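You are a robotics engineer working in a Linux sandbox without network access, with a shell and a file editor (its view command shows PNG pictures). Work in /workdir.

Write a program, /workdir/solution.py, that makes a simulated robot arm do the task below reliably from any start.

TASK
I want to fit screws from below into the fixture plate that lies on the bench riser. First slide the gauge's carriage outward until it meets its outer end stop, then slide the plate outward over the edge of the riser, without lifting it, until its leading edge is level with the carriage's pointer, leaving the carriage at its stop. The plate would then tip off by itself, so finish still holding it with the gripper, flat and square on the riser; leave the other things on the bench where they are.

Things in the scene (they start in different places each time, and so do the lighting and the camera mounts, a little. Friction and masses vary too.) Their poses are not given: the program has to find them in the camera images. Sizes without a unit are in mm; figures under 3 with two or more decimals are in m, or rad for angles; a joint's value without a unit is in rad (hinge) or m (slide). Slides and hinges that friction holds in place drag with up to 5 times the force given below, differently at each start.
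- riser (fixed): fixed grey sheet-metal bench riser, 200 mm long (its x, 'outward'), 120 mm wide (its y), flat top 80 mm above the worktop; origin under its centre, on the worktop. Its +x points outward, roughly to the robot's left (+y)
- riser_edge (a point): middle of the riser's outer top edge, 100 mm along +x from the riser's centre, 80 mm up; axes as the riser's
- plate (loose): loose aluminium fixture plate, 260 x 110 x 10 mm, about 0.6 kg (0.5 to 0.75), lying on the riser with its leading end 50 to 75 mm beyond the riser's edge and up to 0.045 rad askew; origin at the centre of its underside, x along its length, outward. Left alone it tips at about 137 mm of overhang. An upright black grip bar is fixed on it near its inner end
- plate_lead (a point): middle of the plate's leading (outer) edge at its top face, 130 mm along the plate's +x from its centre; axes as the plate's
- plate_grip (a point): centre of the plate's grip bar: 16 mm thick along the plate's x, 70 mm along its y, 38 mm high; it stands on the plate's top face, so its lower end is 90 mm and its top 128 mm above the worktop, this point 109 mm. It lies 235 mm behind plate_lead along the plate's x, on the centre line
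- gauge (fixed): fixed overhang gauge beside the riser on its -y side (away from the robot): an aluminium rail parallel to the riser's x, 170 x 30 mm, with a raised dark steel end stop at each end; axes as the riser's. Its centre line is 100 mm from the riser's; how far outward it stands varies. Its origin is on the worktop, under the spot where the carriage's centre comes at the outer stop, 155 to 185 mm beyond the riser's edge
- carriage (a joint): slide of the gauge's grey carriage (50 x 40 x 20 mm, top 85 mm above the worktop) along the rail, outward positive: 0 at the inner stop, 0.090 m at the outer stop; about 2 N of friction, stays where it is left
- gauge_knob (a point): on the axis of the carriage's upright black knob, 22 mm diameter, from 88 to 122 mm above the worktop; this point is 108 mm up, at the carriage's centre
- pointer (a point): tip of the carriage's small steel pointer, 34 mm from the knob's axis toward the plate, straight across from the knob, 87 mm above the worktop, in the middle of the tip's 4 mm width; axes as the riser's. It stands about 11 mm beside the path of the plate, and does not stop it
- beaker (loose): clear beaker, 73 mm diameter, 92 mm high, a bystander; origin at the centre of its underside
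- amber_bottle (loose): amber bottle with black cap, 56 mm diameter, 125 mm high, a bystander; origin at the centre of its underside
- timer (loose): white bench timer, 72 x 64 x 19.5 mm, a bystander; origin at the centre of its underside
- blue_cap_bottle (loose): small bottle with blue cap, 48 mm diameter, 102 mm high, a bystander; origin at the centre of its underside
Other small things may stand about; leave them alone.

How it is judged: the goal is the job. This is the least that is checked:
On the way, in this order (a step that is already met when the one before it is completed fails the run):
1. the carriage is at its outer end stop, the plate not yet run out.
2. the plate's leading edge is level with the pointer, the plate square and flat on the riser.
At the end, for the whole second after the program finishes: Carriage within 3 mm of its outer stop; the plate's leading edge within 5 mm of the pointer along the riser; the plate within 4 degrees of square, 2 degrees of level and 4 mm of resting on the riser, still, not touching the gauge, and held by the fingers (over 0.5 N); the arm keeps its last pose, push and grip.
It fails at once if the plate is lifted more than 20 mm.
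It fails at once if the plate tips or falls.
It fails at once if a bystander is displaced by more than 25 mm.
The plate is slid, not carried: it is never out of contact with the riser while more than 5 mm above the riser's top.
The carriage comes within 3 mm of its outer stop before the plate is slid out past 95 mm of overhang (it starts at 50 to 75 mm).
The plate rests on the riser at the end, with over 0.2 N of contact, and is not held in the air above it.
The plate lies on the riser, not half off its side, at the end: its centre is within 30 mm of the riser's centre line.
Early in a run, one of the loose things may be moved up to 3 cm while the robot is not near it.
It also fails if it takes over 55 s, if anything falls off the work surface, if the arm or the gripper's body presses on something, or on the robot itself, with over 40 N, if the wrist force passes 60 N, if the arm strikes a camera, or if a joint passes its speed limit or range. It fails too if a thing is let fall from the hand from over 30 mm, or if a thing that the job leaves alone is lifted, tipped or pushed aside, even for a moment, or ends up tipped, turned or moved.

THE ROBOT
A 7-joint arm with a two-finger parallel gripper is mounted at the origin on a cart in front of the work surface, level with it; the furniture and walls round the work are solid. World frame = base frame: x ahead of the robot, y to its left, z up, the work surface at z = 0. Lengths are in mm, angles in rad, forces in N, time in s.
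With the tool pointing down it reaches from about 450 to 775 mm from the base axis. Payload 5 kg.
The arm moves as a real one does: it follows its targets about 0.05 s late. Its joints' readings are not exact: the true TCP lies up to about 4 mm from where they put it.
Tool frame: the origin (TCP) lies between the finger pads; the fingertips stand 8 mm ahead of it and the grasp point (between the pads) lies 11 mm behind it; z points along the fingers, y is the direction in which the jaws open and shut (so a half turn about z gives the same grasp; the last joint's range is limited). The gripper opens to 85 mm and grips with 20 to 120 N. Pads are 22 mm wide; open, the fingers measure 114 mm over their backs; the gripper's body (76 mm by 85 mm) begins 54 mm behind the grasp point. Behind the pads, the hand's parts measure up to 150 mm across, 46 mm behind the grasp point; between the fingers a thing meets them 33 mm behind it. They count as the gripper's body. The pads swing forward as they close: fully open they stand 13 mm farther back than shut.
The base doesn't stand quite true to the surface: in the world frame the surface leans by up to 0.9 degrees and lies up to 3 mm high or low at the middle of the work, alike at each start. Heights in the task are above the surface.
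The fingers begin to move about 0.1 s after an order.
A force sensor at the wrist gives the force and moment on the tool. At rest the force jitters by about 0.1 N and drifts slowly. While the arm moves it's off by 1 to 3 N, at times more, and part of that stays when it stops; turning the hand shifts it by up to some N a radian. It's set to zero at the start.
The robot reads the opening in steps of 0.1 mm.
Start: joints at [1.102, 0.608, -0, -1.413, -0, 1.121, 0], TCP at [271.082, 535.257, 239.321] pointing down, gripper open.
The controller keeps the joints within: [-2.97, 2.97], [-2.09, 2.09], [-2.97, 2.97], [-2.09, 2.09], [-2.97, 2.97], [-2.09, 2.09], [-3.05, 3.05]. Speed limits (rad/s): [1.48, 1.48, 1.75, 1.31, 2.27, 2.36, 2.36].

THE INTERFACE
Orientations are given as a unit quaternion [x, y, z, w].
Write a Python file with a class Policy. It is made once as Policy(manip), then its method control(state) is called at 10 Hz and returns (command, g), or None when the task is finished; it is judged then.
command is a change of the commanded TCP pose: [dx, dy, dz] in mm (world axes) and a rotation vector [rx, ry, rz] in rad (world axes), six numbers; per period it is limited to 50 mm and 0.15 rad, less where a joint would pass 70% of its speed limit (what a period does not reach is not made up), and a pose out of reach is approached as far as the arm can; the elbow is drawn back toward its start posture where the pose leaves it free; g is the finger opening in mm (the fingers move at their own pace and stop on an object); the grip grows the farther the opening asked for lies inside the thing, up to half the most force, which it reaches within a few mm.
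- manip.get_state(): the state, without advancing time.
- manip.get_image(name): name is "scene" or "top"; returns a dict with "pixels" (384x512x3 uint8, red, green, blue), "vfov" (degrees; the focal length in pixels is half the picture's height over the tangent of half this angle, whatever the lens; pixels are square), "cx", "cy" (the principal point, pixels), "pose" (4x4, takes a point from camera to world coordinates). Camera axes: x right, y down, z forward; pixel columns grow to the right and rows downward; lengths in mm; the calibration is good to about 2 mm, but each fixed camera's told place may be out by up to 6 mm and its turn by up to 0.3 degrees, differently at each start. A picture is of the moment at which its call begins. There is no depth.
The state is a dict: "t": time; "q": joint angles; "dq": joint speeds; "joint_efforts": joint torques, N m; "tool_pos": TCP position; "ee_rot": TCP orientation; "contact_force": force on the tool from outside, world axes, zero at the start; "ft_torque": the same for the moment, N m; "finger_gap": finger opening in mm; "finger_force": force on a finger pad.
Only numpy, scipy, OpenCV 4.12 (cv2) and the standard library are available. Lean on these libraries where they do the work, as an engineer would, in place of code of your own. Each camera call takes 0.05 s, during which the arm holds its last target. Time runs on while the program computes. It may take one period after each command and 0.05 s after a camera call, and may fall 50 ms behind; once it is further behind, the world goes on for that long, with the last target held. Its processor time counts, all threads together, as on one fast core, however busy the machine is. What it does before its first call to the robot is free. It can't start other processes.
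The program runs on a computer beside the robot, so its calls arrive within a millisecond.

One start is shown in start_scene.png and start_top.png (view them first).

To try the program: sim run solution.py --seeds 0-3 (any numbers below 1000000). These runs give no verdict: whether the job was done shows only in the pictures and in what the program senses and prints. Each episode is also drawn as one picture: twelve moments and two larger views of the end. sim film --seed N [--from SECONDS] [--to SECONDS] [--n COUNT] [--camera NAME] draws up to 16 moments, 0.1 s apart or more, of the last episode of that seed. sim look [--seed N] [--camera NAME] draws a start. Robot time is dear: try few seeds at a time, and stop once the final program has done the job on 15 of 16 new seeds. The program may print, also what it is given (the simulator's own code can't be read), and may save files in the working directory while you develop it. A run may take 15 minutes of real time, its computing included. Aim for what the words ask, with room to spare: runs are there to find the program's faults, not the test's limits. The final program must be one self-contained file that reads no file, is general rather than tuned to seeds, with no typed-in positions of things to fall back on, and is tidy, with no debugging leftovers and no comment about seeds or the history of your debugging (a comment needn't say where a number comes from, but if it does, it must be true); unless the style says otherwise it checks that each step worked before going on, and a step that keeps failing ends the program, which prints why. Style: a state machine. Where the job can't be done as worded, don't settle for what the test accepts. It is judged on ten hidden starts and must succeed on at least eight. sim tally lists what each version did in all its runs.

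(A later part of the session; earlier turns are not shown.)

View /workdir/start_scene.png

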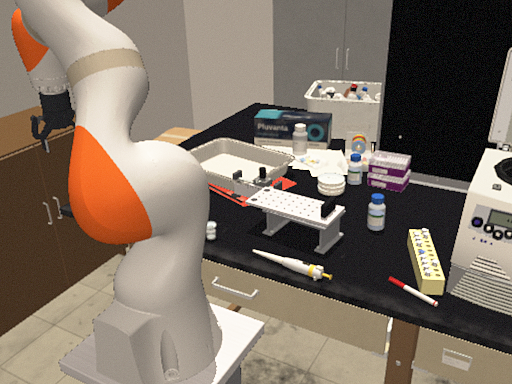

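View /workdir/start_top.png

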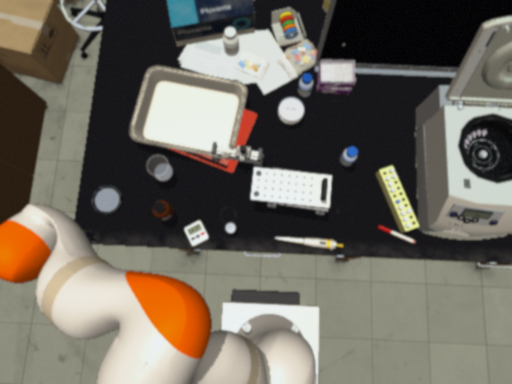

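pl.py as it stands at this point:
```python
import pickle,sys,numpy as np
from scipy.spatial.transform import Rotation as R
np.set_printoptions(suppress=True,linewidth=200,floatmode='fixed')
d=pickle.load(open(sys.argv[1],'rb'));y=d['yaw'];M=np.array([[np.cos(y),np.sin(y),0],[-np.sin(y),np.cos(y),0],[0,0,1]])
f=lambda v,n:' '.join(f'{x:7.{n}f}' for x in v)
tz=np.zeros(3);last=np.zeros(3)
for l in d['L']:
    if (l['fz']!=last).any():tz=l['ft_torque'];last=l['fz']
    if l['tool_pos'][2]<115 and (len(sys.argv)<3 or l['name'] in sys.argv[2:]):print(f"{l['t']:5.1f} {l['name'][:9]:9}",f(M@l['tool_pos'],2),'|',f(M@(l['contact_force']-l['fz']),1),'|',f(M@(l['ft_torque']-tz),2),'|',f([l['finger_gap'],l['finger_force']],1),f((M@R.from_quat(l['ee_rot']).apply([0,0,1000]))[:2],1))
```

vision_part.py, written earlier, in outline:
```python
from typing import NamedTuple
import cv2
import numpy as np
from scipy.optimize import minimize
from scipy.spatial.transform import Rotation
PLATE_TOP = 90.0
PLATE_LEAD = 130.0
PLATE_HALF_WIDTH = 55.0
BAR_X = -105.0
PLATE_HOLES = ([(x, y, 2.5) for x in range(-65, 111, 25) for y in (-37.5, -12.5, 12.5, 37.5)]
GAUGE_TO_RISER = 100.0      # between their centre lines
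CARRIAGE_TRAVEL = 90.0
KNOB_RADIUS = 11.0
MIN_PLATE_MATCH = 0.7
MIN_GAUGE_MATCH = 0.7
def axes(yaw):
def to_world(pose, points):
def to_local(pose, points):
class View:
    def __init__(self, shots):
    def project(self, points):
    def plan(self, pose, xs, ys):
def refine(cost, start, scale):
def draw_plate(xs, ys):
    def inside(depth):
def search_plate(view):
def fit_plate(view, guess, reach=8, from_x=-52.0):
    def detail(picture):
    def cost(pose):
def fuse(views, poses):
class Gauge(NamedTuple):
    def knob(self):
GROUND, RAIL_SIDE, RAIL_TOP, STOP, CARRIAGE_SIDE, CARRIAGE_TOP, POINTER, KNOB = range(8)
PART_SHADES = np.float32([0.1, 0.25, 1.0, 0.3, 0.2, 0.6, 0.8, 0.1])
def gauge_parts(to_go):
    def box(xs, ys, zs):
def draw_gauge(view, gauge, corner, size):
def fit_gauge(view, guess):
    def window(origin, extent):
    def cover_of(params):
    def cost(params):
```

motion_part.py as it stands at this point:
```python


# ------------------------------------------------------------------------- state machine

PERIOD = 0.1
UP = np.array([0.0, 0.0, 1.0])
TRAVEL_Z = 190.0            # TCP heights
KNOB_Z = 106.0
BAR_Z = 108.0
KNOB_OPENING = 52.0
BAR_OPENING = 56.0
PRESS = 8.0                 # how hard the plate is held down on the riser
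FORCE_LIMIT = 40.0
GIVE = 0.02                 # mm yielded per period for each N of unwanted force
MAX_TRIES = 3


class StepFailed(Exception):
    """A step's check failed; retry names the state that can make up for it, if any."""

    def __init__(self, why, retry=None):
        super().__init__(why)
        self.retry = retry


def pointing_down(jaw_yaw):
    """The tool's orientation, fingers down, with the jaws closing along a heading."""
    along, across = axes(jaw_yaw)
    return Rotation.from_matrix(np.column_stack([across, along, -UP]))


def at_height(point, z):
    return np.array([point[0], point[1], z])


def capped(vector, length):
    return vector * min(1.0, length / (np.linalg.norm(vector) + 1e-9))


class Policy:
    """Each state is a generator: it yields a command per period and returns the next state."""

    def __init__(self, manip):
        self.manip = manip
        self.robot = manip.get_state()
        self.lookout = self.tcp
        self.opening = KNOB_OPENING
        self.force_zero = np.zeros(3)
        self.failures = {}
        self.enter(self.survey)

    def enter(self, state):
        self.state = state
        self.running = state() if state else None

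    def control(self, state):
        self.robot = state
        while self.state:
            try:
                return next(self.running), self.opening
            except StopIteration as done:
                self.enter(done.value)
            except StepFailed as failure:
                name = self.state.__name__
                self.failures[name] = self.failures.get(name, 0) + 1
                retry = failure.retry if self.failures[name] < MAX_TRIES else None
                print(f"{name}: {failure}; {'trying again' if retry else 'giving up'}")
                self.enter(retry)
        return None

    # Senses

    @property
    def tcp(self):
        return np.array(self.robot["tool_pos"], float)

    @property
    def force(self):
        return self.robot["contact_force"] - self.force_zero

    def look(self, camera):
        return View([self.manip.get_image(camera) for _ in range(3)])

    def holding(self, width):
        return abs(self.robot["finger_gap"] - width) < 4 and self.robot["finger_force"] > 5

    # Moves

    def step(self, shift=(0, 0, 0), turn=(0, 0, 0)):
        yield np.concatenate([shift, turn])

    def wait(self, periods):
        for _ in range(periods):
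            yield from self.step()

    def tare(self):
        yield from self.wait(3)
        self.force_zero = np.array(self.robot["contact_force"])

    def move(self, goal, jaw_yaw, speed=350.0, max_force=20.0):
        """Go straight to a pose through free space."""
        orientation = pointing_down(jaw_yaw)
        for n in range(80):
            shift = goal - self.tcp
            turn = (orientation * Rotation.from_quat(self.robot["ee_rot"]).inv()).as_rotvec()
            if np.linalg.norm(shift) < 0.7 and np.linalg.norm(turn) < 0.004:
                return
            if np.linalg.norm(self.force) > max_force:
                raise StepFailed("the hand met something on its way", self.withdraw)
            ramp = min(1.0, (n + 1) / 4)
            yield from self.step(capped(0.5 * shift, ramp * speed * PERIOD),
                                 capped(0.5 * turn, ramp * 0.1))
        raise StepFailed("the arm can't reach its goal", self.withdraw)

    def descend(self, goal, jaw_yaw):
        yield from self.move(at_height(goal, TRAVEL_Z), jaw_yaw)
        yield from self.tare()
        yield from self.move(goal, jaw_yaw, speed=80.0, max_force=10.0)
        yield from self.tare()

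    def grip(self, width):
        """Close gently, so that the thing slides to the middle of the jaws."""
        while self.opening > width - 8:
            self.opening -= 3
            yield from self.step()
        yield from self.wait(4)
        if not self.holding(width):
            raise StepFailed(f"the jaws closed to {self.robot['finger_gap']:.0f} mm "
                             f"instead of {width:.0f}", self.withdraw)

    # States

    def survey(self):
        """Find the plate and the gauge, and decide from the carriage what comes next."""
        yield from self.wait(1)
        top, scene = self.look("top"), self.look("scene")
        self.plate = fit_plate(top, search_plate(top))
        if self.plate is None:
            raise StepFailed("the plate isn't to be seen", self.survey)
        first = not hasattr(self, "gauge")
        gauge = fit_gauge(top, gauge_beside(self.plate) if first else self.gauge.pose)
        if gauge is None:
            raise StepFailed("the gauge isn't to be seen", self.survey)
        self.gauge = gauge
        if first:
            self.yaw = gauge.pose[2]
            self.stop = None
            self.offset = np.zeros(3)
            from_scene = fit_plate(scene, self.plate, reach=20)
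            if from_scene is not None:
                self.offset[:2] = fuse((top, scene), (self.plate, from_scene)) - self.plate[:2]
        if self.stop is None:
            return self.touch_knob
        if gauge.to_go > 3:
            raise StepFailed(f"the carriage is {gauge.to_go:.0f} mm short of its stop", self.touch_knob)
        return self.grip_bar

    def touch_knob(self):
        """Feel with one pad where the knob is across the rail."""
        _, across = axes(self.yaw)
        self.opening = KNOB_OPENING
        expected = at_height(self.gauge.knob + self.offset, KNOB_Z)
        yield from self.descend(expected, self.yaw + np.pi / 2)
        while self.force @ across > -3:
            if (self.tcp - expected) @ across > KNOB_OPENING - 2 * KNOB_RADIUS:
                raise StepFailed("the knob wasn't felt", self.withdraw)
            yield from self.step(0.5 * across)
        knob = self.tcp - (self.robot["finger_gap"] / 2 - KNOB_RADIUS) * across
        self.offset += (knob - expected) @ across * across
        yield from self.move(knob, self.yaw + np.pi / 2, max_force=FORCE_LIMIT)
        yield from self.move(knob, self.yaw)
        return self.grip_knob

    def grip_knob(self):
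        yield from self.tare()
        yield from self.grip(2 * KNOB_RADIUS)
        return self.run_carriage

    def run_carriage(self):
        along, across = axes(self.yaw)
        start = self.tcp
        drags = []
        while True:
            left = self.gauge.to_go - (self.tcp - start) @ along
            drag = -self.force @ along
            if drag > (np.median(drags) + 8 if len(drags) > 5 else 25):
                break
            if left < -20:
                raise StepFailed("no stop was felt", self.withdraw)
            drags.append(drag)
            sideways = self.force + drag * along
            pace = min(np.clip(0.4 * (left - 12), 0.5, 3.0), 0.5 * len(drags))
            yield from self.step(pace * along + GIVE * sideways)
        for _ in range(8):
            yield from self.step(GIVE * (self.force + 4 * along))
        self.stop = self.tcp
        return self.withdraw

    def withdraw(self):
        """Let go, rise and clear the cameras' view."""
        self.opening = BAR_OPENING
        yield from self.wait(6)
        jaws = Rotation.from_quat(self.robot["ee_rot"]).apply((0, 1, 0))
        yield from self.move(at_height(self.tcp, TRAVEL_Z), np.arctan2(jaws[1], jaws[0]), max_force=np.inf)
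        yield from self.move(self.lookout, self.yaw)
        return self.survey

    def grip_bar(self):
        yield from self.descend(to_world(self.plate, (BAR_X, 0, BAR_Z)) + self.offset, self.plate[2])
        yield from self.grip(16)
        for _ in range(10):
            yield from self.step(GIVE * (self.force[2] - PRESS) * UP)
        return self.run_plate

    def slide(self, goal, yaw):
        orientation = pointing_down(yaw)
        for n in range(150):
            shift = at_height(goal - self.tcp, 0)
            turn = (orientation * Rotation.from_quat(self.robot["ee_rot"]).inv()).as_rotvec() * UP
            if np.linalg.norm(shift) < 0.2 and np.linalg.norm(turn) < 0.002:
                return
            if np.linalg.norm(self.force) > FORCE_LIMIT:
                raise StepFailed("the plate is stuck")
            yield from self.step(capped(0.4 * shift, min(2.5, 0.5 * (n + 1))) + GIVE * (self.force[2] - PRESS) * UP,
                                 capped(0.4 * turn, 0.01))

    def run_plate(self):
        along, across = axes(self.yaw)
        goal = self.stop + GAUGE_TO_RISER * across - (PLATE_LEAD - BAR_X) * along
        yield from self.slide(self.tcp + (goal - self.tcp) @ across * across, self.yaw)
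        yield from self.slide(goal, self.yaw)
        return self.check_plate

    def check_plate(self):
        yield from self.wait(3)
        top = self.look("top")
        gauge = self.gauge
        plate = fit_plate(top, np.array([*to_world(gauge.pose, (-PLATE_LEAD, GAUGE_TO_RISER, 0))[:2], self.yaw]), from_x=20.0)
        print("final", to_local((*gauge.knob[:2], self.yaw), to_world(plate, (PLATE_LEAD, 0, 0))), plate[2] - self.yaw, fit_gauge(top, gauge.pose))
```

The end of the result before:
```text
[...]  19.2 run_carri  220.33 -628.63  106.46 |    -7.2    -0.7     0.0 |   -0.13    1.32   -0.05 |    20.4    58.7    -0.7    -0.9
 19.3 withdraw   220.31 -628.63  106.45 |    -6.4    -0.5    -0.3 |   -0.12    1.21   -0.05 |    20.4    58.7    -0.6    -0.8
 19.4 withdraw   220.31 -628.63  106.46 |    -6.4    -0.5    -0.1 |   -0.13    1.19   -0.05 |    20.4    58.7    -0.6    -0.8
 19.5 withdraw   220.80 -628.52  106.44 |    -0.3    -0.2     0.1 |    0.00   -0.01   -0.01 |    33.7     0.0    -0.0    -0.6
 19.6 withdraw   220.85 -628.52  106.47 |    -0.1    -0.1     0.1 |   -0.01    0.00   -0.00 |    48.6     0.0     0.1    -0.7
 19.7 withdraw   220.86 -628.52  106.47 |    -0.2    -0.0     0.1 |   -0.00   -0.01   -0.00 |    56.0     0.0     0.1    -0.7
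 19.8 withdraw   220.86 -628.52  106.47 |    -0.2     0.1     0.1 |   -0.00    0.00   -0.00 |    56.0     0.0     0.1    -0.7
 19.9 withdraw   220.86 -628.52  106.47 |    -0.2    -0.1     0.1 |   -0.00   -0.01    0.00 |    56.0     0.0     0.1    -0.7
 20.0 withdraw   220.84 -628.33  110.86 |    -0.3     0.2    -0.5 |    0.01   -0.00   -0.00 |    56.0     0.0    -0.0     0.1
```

```bash
cd /workdir; python3 -c "
import pickle,glob,numpy as np
d=pickle.load(open(glob.glob('data/r0_*')[0],'rb'));print(abs(np.array([l['q'] for l in d['L']])).max(0))"
sed -i 's/column_stack(\[across, along, -UP\])/column_stack([-across, -along, -UP])/' motion_part.py; cat vision_part.py motion_part.py log_part.py > dev.py; sim run dev.py --seeds 0; python3 pl.py data/r1_* grip_bar run_plate check_plate end
```

```text
[1.69549419 1.75161084 2.09866905 1.94910034 1.64456913 2.09348234
 3.05408953]
seed 0: ran (49.58 s, 0.38 s of it while the program computed)
  peaks (forces smoothed over 0.04 s; joint_speed as a share of its limit): {'wrist_N': 18.17, 'joint_speed': 0.72}
  printed:
    [0.0] -> survey [271.1 535.3 239.3] F [0. 0. 0.]
    [0.1] -> touch_knob [271.1 535.3 239.3] F [-0.  -0.1  0.1] [664.402  95.331   1.374] 52.6 off [-0.3 -0.5  0. ] plate [ 515.71  -125.106    1.328]
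    [11.8] -> grip_knob [649.4  44.2 105.5] F [ 1.1 -0.5  0.1]
    [13.8] -> run_carriage [649.4  43.8 105.7] F [-3.4 -4.7  7.6]
    [18.8] -> withdraw [659.4  93.9 106.2] F [-1.2 -7.4 -0.6]
    withdraw: the arm can't reach its goal; trying again
    [31.0] -> withdraw [  1.  -50.1 474.6] F [-0.2 -0.2  0.1]
    withdraw: the arm can't reach its goal; trying again
    [39.6] -> withdraw [-19.9 -20.3 483.6] F [-1.  -0.5 -0.1]
    withdraw: the arm can't reach its goal; giving up
    [48.2] -> None [-76.5 -65.7 465.8] F [0.  0.1 0. ]
    /workdir/data/r1_26790.pkl
seed 0 drawn, picture: /workdir/pics/film_10_0.png
1 run
```

```bash
cd /workdir; python3 - <<'E'
s=open('motion_part.py').read()
s=s.replace("""        jaws = Rotation.from_quat(self.robot["ee_rot"]).apply((0, 1, 0))
        yield from self.move(at_height(self.tcp, TRAVEL_Z), np.arctan2(jaws[1], jaws[0]), max_force=np.inf)
""","""        yield from self.move(at_height(self.tcp, TRAVEL_Z), self.jaw_yaw, max_force=FORCE_LIMIT)
""")
s=s.replace("""        orientation = pointing_down(jaw_yaw)
        for n in range(80):
            shift = goal - self.tcp
""","""        self.jaw_yaw = jaw_yaw
        orientation = pointing_down(jaw_yaw)
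        nearest = np.inf
        for n in range(80):
            shift = goal - self.tcp
            nearest = min(nearest, np.linalg.norm(shift))
            if np.linalg.norm(shift) > nearest + 15:
                break
""")
s=s.replace('''"the arm can't reach its goal", self.withdraw''','''"the arm can't reach its goal"''')
open('motion_part.py','w').write(s)
E
cat vision_part.py motion_part.py log_part.py > dev.py; sim run dev.py --seeds 0; python3 pl.py data/r2_* grip_bar run_plate check_plate end
```

```text
seed 0: ran (38.91 s, 0.86 s of it while the program computed)
  peaks (forces smoothed over 0.04 s; joint_speed as a share of its limit): {'wrist_N': 18.17, 'joint_speed': 0.61}
  printed:
    [0.0] -> survey [271.1 535.3 239.3] F [0. 0. 0.]
    [0.1] -> touch_knob [271.1 535.3 239.3] F [-0.  -0.1  0.1] [664.402  95.331   1.374] 52.6 off [-0.3 -0.5  0. ] plate [ 515.71  -125.106    1.328]
    [11.8] -> grip_knob [649.4  44.2 105.5] F [ 1.1 -0.5  0.1]
    [13.8] -> run_carriage [649.4  43.8 105.7] F [-3.4 -4.7  7.6]
    [18.8] -> withdraw [659.4  93.9 106.2] F [-1.2 -7.4 -0.6]
    [22.6] -> survey [271.  535.5 239.4] F [-0.1 -0.   0.2]
    [22.7] -> grip_bar [271.2 535.3 239.4] F [ 0.  -0.6 -0.1] [664.497  93.048   1.35 ] -0.9 off [-4.8  0.4  0. ] plate [ 515.705 -125.165    1.328]
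    [31.0] -> run_plate [ 485.9 -226.8  107.7] F [-1.1 -0.4  7.9]
    [36.8] -> check_plate [ 515.4 -117.2  108.7] F [-0.7 -3.6  8.8]
    final [  1.79071657 100.85237404   0.        ] 0.003942319389505178 Gauge(pose=array([664.70454814,  93.41571115,   1.34647009]), to_go=np.float64(-0.18863124389098995))
    [37.1] -> None [ 515.4 -117.1  108.7] F [-0.7 -3.4  9.1]
    /workdir/data/r2_26790.pkl
seed 0 drawn, picture: /workdir/pics/film_11_0.png
1 run
 27.6 grip_bar  -127.47 -520.54  111.31 |     0.0     0.4     0.0 |   -0.00   -0.01   -0.00 |    56.0     0.0     0.1     0.2
 27.7 grip_bar  -127.47 -520.54  108.16 |    -0.2     0.2    -0.2 |    0.00   -0.00   -0.00 |    56.0     0.0     0.1     0.2
 27.8 grip_bar  -127.49 -520.60  107.44 |    -0.2     0.2    -0.1 |    0.01   -0.01   -0.00 |    56.0     0.0     0.0     0.1
 27.9 grip_bar  -127.50 -520.65  107.51 |    -0.3     0.1     0.0 |   -0.00   -0.00   -0.00 |    56.0     0.0    -0.0    -0.1
 28.0 grip_bar  -127.50 -520.66  107.52 |     0.0     0.0     0.0 |    0.00    0.00    0.00 |    56.0     0.0    -0.0    -0.1
 28.1 grip_bar  -127.50 -520.66  107.52 |     0.1     0.1    -0.2 |    0.00   -0.00    0.00 |    56.0     0.0    -0.0    -0.1
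 28.2 grip_bar  -127.51 -520.66  107.52 |    -0.0     0.1    -0.1 |    0.00    0.00    0.00 |    53.0     0.0    -0.0    -0.1
 28.3 grip_bar  -127.50 -520.66  107.52 |     0.2     0.2     0.1 |    0.00    0.00   -0.00 |    50.0     0.0    -0.0    -0.1
 28.4 grip_bar  -127.50 -520.66  107.52 |     0.0     0.0     0.0 |    0.01   -0.01    0.00 |    47.0     0.0    -0.0    -0.1
 28.5 grip_bar  -127.50 -520.66  107.52 |    -0.0    -0.2    -0.3 |    0.00   -0.01    0.00 |    44.0     0.0    -0.0    -0.1
 28.6 grip_bar  -127.50 -520.66  107.52 |    -0.0     0.3     0.0 |    0.00    0.00    0.00 |    41.0     0.0    -0.0    -0.1
 28.7 grip_bar  -127.50 -520.66  107.52 |    -0.1     0.2    -0.1 |   -0.00   -0.00    0.00 |    38.0     0.0    -0.0    -0.1
 28.8 grip_bar  -127.50 -520.66  107.52 |     0.3     0.0    -0.1 |   -0.00   -0.01   -0.00 |    35.0     0.0    -0.0    -0.1
 28.9 grip_bar  -127.50 -520.66  107.52 |     0.1    -0.1    -0.0 |   -0.00   -0.00    0.00 |    32.0     0.0    -0.0    -0.1
 29.0 grip_bar  -127.50 -520.66  107.52 |     0.1     0.1    -0.1 |   -0.00    0.00   -0.00 |    29.0     0.0    -0.0    -0.1
 29.1 grip_bar  -127.50 -520.66  107.52 |     0.0    -0.1    -0.0 |    0.01   -0.00    0.01 |    26.1     0.0    -0.0    -0.1
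 29.2 grip_bar  -127.50 -520.66  107.52 |     0.1     0.1    -0.1 |   -0.00   -0.01    0.01 |    23.0     0.0    -0.0    -0.1
 29.3 grip_bar  -127.50 -520.66  107.52 |     0.2     0.1     0.0 |   -0.00   -0.00    0.00 |    20.1     0.0    -0.0    -0.1
 29.4 grip_bar  -127.56 -520.68  107.53 |    -0.9     0.2    -0.1 |    0.01    0.18   -0.00 |    17.0     0.5    -0.1    -0.2
 29.5 grip_bar  -127.57 -520.78  107.68 |    -0.7     0.4     5.5 |    0.07   -0.22   -0.04 |    15.2    53.5    -0.1    -0.4
 29.6 grip_bar  -127.57 -520.79  107.70 |    -0.6     0.3     5.9 |    0.10   -0.21   -0.04 |    15.0    58.4    -0.1    -0.4
 29.7 grip_bar  -127.57 -520.79  107.69 |    -0.5     0.3     6.0 |    0.11   -0.22   -0.04 |    15.0    58.4    -0.1    -0.4
 29.8 grip_bar  -127.57 -520.79  107.69 |    -1.0     0.4     6.0 |    0.10   -0.22   -0.04 |    15.0    58.4    -0.1    -0.4
 29.9 grip_bar  -127.57 -520.79  107.70 |    -0.7     0.4     5.9 |    0.09   -0.22   -0.03 |    15.0    58.4    -0.1    -0.4
 30.0 grip_bar  -127.57 -520.79  107.69 |    -0.8     0.6     6.1 |    0.10   -0.22   -0.03 |    15.0    58.4    -0.1    -0.4
 30.1 grip_bar  -127.57 -520.79  107.69 |    -0.6     0.8     7.3 |    0.17   -0.23   -0.03 |    15.0    58.4    -0.1    -0.4
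 30.2 grip_bar  -127.57 -520.79  107.68 |    -0.7     0.9     8.0 |    0.21   -0.25   -0.04 |    15.0    58.5    -0.1    -0.4
 30.3 grip_bar  -127.57 -520.79  107.69 |    -0.5     1.0     8.1 |    0.23   -0.26   -0.03 |    15.0    58.5    -0.1    -0.4
 30.4 grip_bar  -127.57 -520.79  107.69 |    -0.6     1.0     8.1 |    0.21   -0.24   -0.04 |    15.0    58.5    -0.1    -0.4
 30.5 grip_bar  -127.57 -520.79  107.69 |    -0.6     0.9     7.9 |    0.20   -0.24   -0.03 |    15.0    58.5    -0.1    -0.4
 30.6 grip_bar  -127.57 -520.79  107.69 |    -0.5     0.9     7.9 |    0.21   -0.25   -0.04 |    15.0    58.5    -0.1    -0.4
 30.7 grip_bar  -127.57 -520.79  107.69 |    -0.5     1.2     8.0 |    0.21   -0.24   -0.03 |    15.0    58.5    -0.1    -0.4
 30.8 grip_bar  -127.57 -520.79  107.69 |    -0.5     1.0     8.0 |    0.20   -0.24   -0.04 |    15.0    58.5    -0.1    -0.4
 30.9 grip_bar  -127.57 -520.79  107.69 |    -0.8     1.1     8.0 |    0.20   -0.24   -0.04 |    15.0    58.5    -0.1    -0.4
 31.0 run_plate -127.57 -520.79  107.69 |    -0.6     1.0     7.9 |    0.21   -0.24   -0.03 |    15.0    58.5    -0.1    -0.4
 31.1 run_plate -127.56 -521.07  107.69 |    -0.0     0.1     7.3 |    0.01   -0.33   -0.19 |    15.0    58.6    -0.1    -0.5
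 31.2 run_plate -127.55 -521.87  107.68 |     0.2     0.3     7.7 |    0.10   -0.37   -0.15 |    15.0    58.6    -0.1    -0.5
 31.3 run_plate -127.55 -523.08  107.68 |    -0.2     1.9     9.3 |    0.34   -0.36   -0.07 |    15.0    58.8    -0.0    -0.4
 31.4 run_plate -127.55 -524.75  107.68 |    -0.1     3.2     9.9 |    0.61   -0.37    0.08 |    15.0    58.9    -0.0    -0.1
 31.5 run_plate -127.54 -526.41  107.68 |     0.1     3.4     9.3 |    0.69   -0.37    0.18 |    15.0    58.8     0.0     0.1
 31.6 run_plate -127.53 -527.50  107.69 |     0.1     3.5     8.1 |    0.66   -0.38    0.20 |    15.0    58.7     0.0     0.1
 31.7 run_plate -127.54 -528.04  107.69 |     0.3     3.3     8.0 |    0.65   -0.38    0.21 |    15.0    58.7     0.0     0.1
 31.8 run_plate -127.54 -528.28  107.69 |     0.3     3.5     7.9 |    0.65   -0.40    0.21 |    15.0    58.7     0.1     0.1
 31.9 run_plate -127.37 -528.41  107.69 |    -2.2     1.8     6.1 |    0.35    0.07    0.19 |    15.0    58.4    -0.1    -0.1
 32.0 run_plate -126.74 -528.51  107.69 |    -2.6     0.4     5.9 |    0.13    0.18    0.07 |    15.0    58.4    -0.3    -0.4
 32.1 run_plate -125.52 -528.58  107.69 |    -3.2     0.3     7.3 |    0.05    0.23    0.02 |    15.0    58.5    -0.3    -0.6
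 32.2 run_plate -123.78 -528.63  107.70 |    -3.2     0.0     7.5 |    0.03    0.25    0.01 |    15.0    58.6    -0.4    -0.7
 32.3 run_plate -121.52 -528.65  107.71 |    -3.6    -0.2     8.2 |    0.03    0.27    0.00 |    15.0    58.7    -0.4    -0.8
 32.4 run_plate -119.01 -528.66  107.72 |    -3.5     0.1     8.9 |    0.02    0.30   -0.00 |    15.0    58.7    -0.4    -0.8
 32.5 run_plate -116.51 -528.67  107.74 |    -3.5    -0.0     9.1 |    0.02    0.30   -0.00 |    15.0    58.7    -0.4    -0.9
 32.6 run_plate -114.01 -528.66  107.76 |    -3.9    -0.1     9.2 |    0.02    0.31    0.01 |    15.0    58.7    -0.4    -0.9
 32.7 run_plate -111.51 -528.65  107.78 |    -3.1    -0.2     8.9 |    0.02    0.32   -0.00 |    15.0    58.7    -0.4    -0.8
 32.8 run_plate -109.00 -528.65  107.80 |    -3.5    -0.1     8.7 |    0.03    0.32    0.00 |    15.0    58.7    -0.4    -0.8
 32.9 run_plate -106.50 -528.64  107.82 |    -3.6     0.1     8.8 |    0.03    0.33    0.00 |    15.0    58.8    -0.4    -0.9
 33.0 run_plate -104.01 -528.64  107.83 |    -3.6    -0.2     8.8 |    0.02    0.34    0.00 |    15.0    58.8    -0.4    -0.9
 33.1 run_plate -101.51 -528.63  107.85 |    -3.3    -0.4     8.8 |    0.02    0.34    0.01 |    15.0    58.8    -0.4    -0.9
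 33.2 run_plate  -99.01 -528.64  107.87 |    -3.4    -0.6     8.9 |    0.02    0.36    0.00 |    15.0    58.8    -0.4    -0.9
 33.3 run_plate  -96.50 -528.63  107.89 |    -3.7    -0.4     9.4 |    0.02    0.35    0.01 |    15.0    58.9    -0.4    -0.9
 33.4 run_plate  -94.00 -528.62  107.91 |    -3.5    -0.3     9.1 |    0.02    0.36    0.00 |    15.0    58.9    -0.4    -0.9
 33.5 run_plate  -91.50 -528.61  107.93 |    -3.7     0.1     8.9 |    0.03    0.35   -0.00 |    15.0    58.9    -0.4    -0.9
 33.6 run_plate  -89.00 -528.60  107.95 |    -3.5    -0.4     8.9 |    0.02    0.36   -0.00 |    15.0    58.9    -0.4    -0.9
 33.7 run_plate  -86.49 -528.60  107.97 |    -3.8    -0.1     8.6 |    0.02    0.36   -0.00 |    15.0    58.9    -0.4    -0.9
 33.8 run_plate  -84.00 -528.59  107.98 |    -3.8    -0.6     9.2 |    0.02    0.37    0.00 |    15.0    58.9    -0.4    -0.9
 33.9 run_plate  -81.50 -528.59  108.00 |    -3.7    -0.2     9.1 |    0.02    0.37   -0.00 |    15.0    58.9    -0.3    -0.9
 34.0 run_plate  -78.99 -528.58  108.02 |    -3.7    -0.4     9.3 |    0.02    0.38    0.01 |    15.0    58.9    -0.3    -0.9
 34.1 run_plate  -76.49 -528.56  108.04 |    -3.9    -0.3     8.9 |    0.03    0.36    0.02 |    15.0    58.9    -0.3    -0.8
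 34.2 run_plate  -73.99 -528.56  108.06 |    -3.6    -0.2     8.9 |    0.01    0.36    0.01 |    15.0    58.9    -0.3    -0.8
 34.3 run_plate  -71.48 -528.55  108.08 |    -3.4    -0.5     8.9 |    0.02    0.37   -0.00 |    15.0    58.9    -0.3    -0.8
 34.4 run_plate  -68.98 -528.55  108.10 |    -3.8    -0.1     8.9 |    0.02    0.37   -0.00 |    15.0    58.9    -0.3    -0.8
 34.5 run_plate  -66.49 -528.54  108.12 |    -3.2     0.2     9.5 |    0.02    0.38    0.00 |    15.0    58.9    -0.3    -0.8
 34.6 run_plate  -63.98 -528.53  108.14 |    -3.5    -0.1     8.8 |    0.01    0.36    0.00 |    15.0    58.8    -0.3    -0.8
 34.7 run_plate  -61.48 -528.52  108.16 |    -3.4    -0.2     9.3 |    0.02    0.37    0.01 |    15.0    58.9    -0.3    -0.8
 34.8 run_plate  -58.98 -528.52  108.18 |    -3.4     0.0     8.6 |    0.02    0.38    0.01 |    15.0    58.8    -0.3    -0.8
 34.9 run_plate  -56.47 -528.51  108.19 |    -3.6    -0.2     8.5 |    0.01    0.37    0.01 |    15.0    58.9    -0.3    -0.8
 35.0 run_plate  -53.98 -528.51  108.21 |    -3.4    -0.2     9.0 |    0.02    0.39   -0.00 |    15.0    58.9    -0.3    -0.8
 35.1 run_plate  -51.48 -528.51  108.23 |    -3.8    -0.5     9.0 |    0.01    0.39    0.00 |    15.0    58.9    -0.3    -0.8
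 35.2 run_plate  -48.98 -528.50  108.25 |    -3.9    -0.2     9.4 |    0.02    0.40    0.00 |    15.0    58.9    -0.3    -0.8
 35.3 run_plate  -46.48 -528.49  108.27 |    -3.6    -0.2     9.3 |    0.01    0.38    0.00 |    15.0    58.9    -0.3    -0.8
 35.4 run_plate  -43.97 -528.47  108.29 |    -3.9     0.0     8.7 |    0.01    0.39    0.00 |    15.0    58.8    -0.3    -0.8
 35.5 run_plate  -41.47 -528.47  108.31 |    -3.9    -0.1     9.0 |    0.01    0.40    0.01 |    15.0    58.9    -0.3    -0.8
 35.6 run_plate  -38.97 -528.47  108.33 |    -3.6    -0.5     9.0 |    0.01    0.40   -0.00 |    15.0    58.9    -0.3    -0.8
 35.7 run_plate  -36.48 -528.46  108.36 |    -3.8     0.1     8.8 |    0.02    0.42    0.00 |    15.0    58.9    -0.3    -0.8
 35.8 run_plate  -33.98 -528.46  108.38 |    -3.5     0.0     9.3 |    0.02    0.44    0.01 |    15.0    58.9    -0.3    -0.8
 35.9 run_plate  -31.48 -528.46  108.41 |    -3.9    -0.0     9.6 |    0.02    0.46    0.01 |    15.0    59.0    -0.3    -0.9
 36.0 run_plate  -28.98 -528.45  108.43 |    -3.6    -0.1     9.9 |    0.02    0.48    0.01 |    15.0    59.0    -0.3    -0.9
 36.1 run_plate  -26.48 -528.45  108.47 |    -3.6     0.1     9.5 |    0.01    0.50   -0.00 |    15.0    59.0    -0.3    -0.9
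 36.2 run_plate  -23.98 -528.44  108.51 |    -3.9     0.0     9.6 |    0.01    0.54    0.01 |    15.0    59.0    -0.3    -0.9
 36.3 run_plate  -21.48 -528.43  108.54 |    -3.9    -0.1     9.7 |    0.02    0.58    0.01 |    15.0    59.0    -0.3    -0.9
 36.4 run_plate  -18.99 -528.43  108.58 |    -3.8     0.1     9.7 |    0.02    0.61    0.00 |    15.0    59.0    -0.3    -0.9
 36.5 run_plate  -16.77 -528.41  108.61 |    -3.7    -0.1     9.6 |    0.01    0.64    0.01 |    15.0    59.0    -0.3    -0.9
 36.6 run_plate  -15.32 -528.40  108.63 |    -3.7    -0.3     9.3 |    0.01    0.66   -0.00 |    15.0    59.0    -0.3    -0.9
 36.7 run_plate  -14.62 -528.39  108.65 |    -3.5     0.1     9.1 |    0.01    0.67   -0.00 |    15.0    58.9    -0.3    -0.8
 36.8 check_pla  -14.34 -528.38  108.67 |    -3.7    -0.0     8.8 |    0.02    0.69    0.01 |    15.0    58.9    -0.3    -0.8
 36.9 check_pla  -14.27 -528.37  108.67 |    -3.3    -0.3     8.8 |    0.02    0.67    0.00 |    15.0    58.9    -0.3    -0.8
 37.0 check_pla  -14.27 -528.37  108.67 |    -3.5    -0.1     8.8 |    0.03    0.66    0.01 |    15.0    58.9    -0.3    -0.8
 37.1 end        -14.28 -528.37  108.67 |    -3.5    -0.0     9.1 |    0.02    0.68    0.01 |    15.0    58.9    -0.3    -0.8
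```

View /workdir/pics/film_11_0.png

```bash
cd /workdir; cat > endv.py <<'E'
from vision_part import *
import pickle,sys
R=[]
for fn in sys.argv[1:]:
    d=pickle.load(open(fn,'rb'));v=View([d['end']['top']]);v.grey=[x for x in d['V'] if x[1]=='top'][-1][2]['grey']
    p=d['L'][-1]['tool_pos'];im=v.plan((*p[:2],d['yaw']),np.arange(110,290,.4),np.arange(-135,65,.4))
    im=cv2.cvtColor(im.clip(0,255).astype(np.uint8),cv2.COLOR_GRAY2BGR);im[::6,int(125/.4)]=(0,0,255);R.append(im)
while len(R)%4 and len(R)>4:R.append(R[0]*0)
cv2.imwrite('z.png',np.vstack([np.hstack(R[i:i+4]) for i in range(0,len(R),4)]))
E
python3 endv.py data/r2_*
```

View /workdir/z.png

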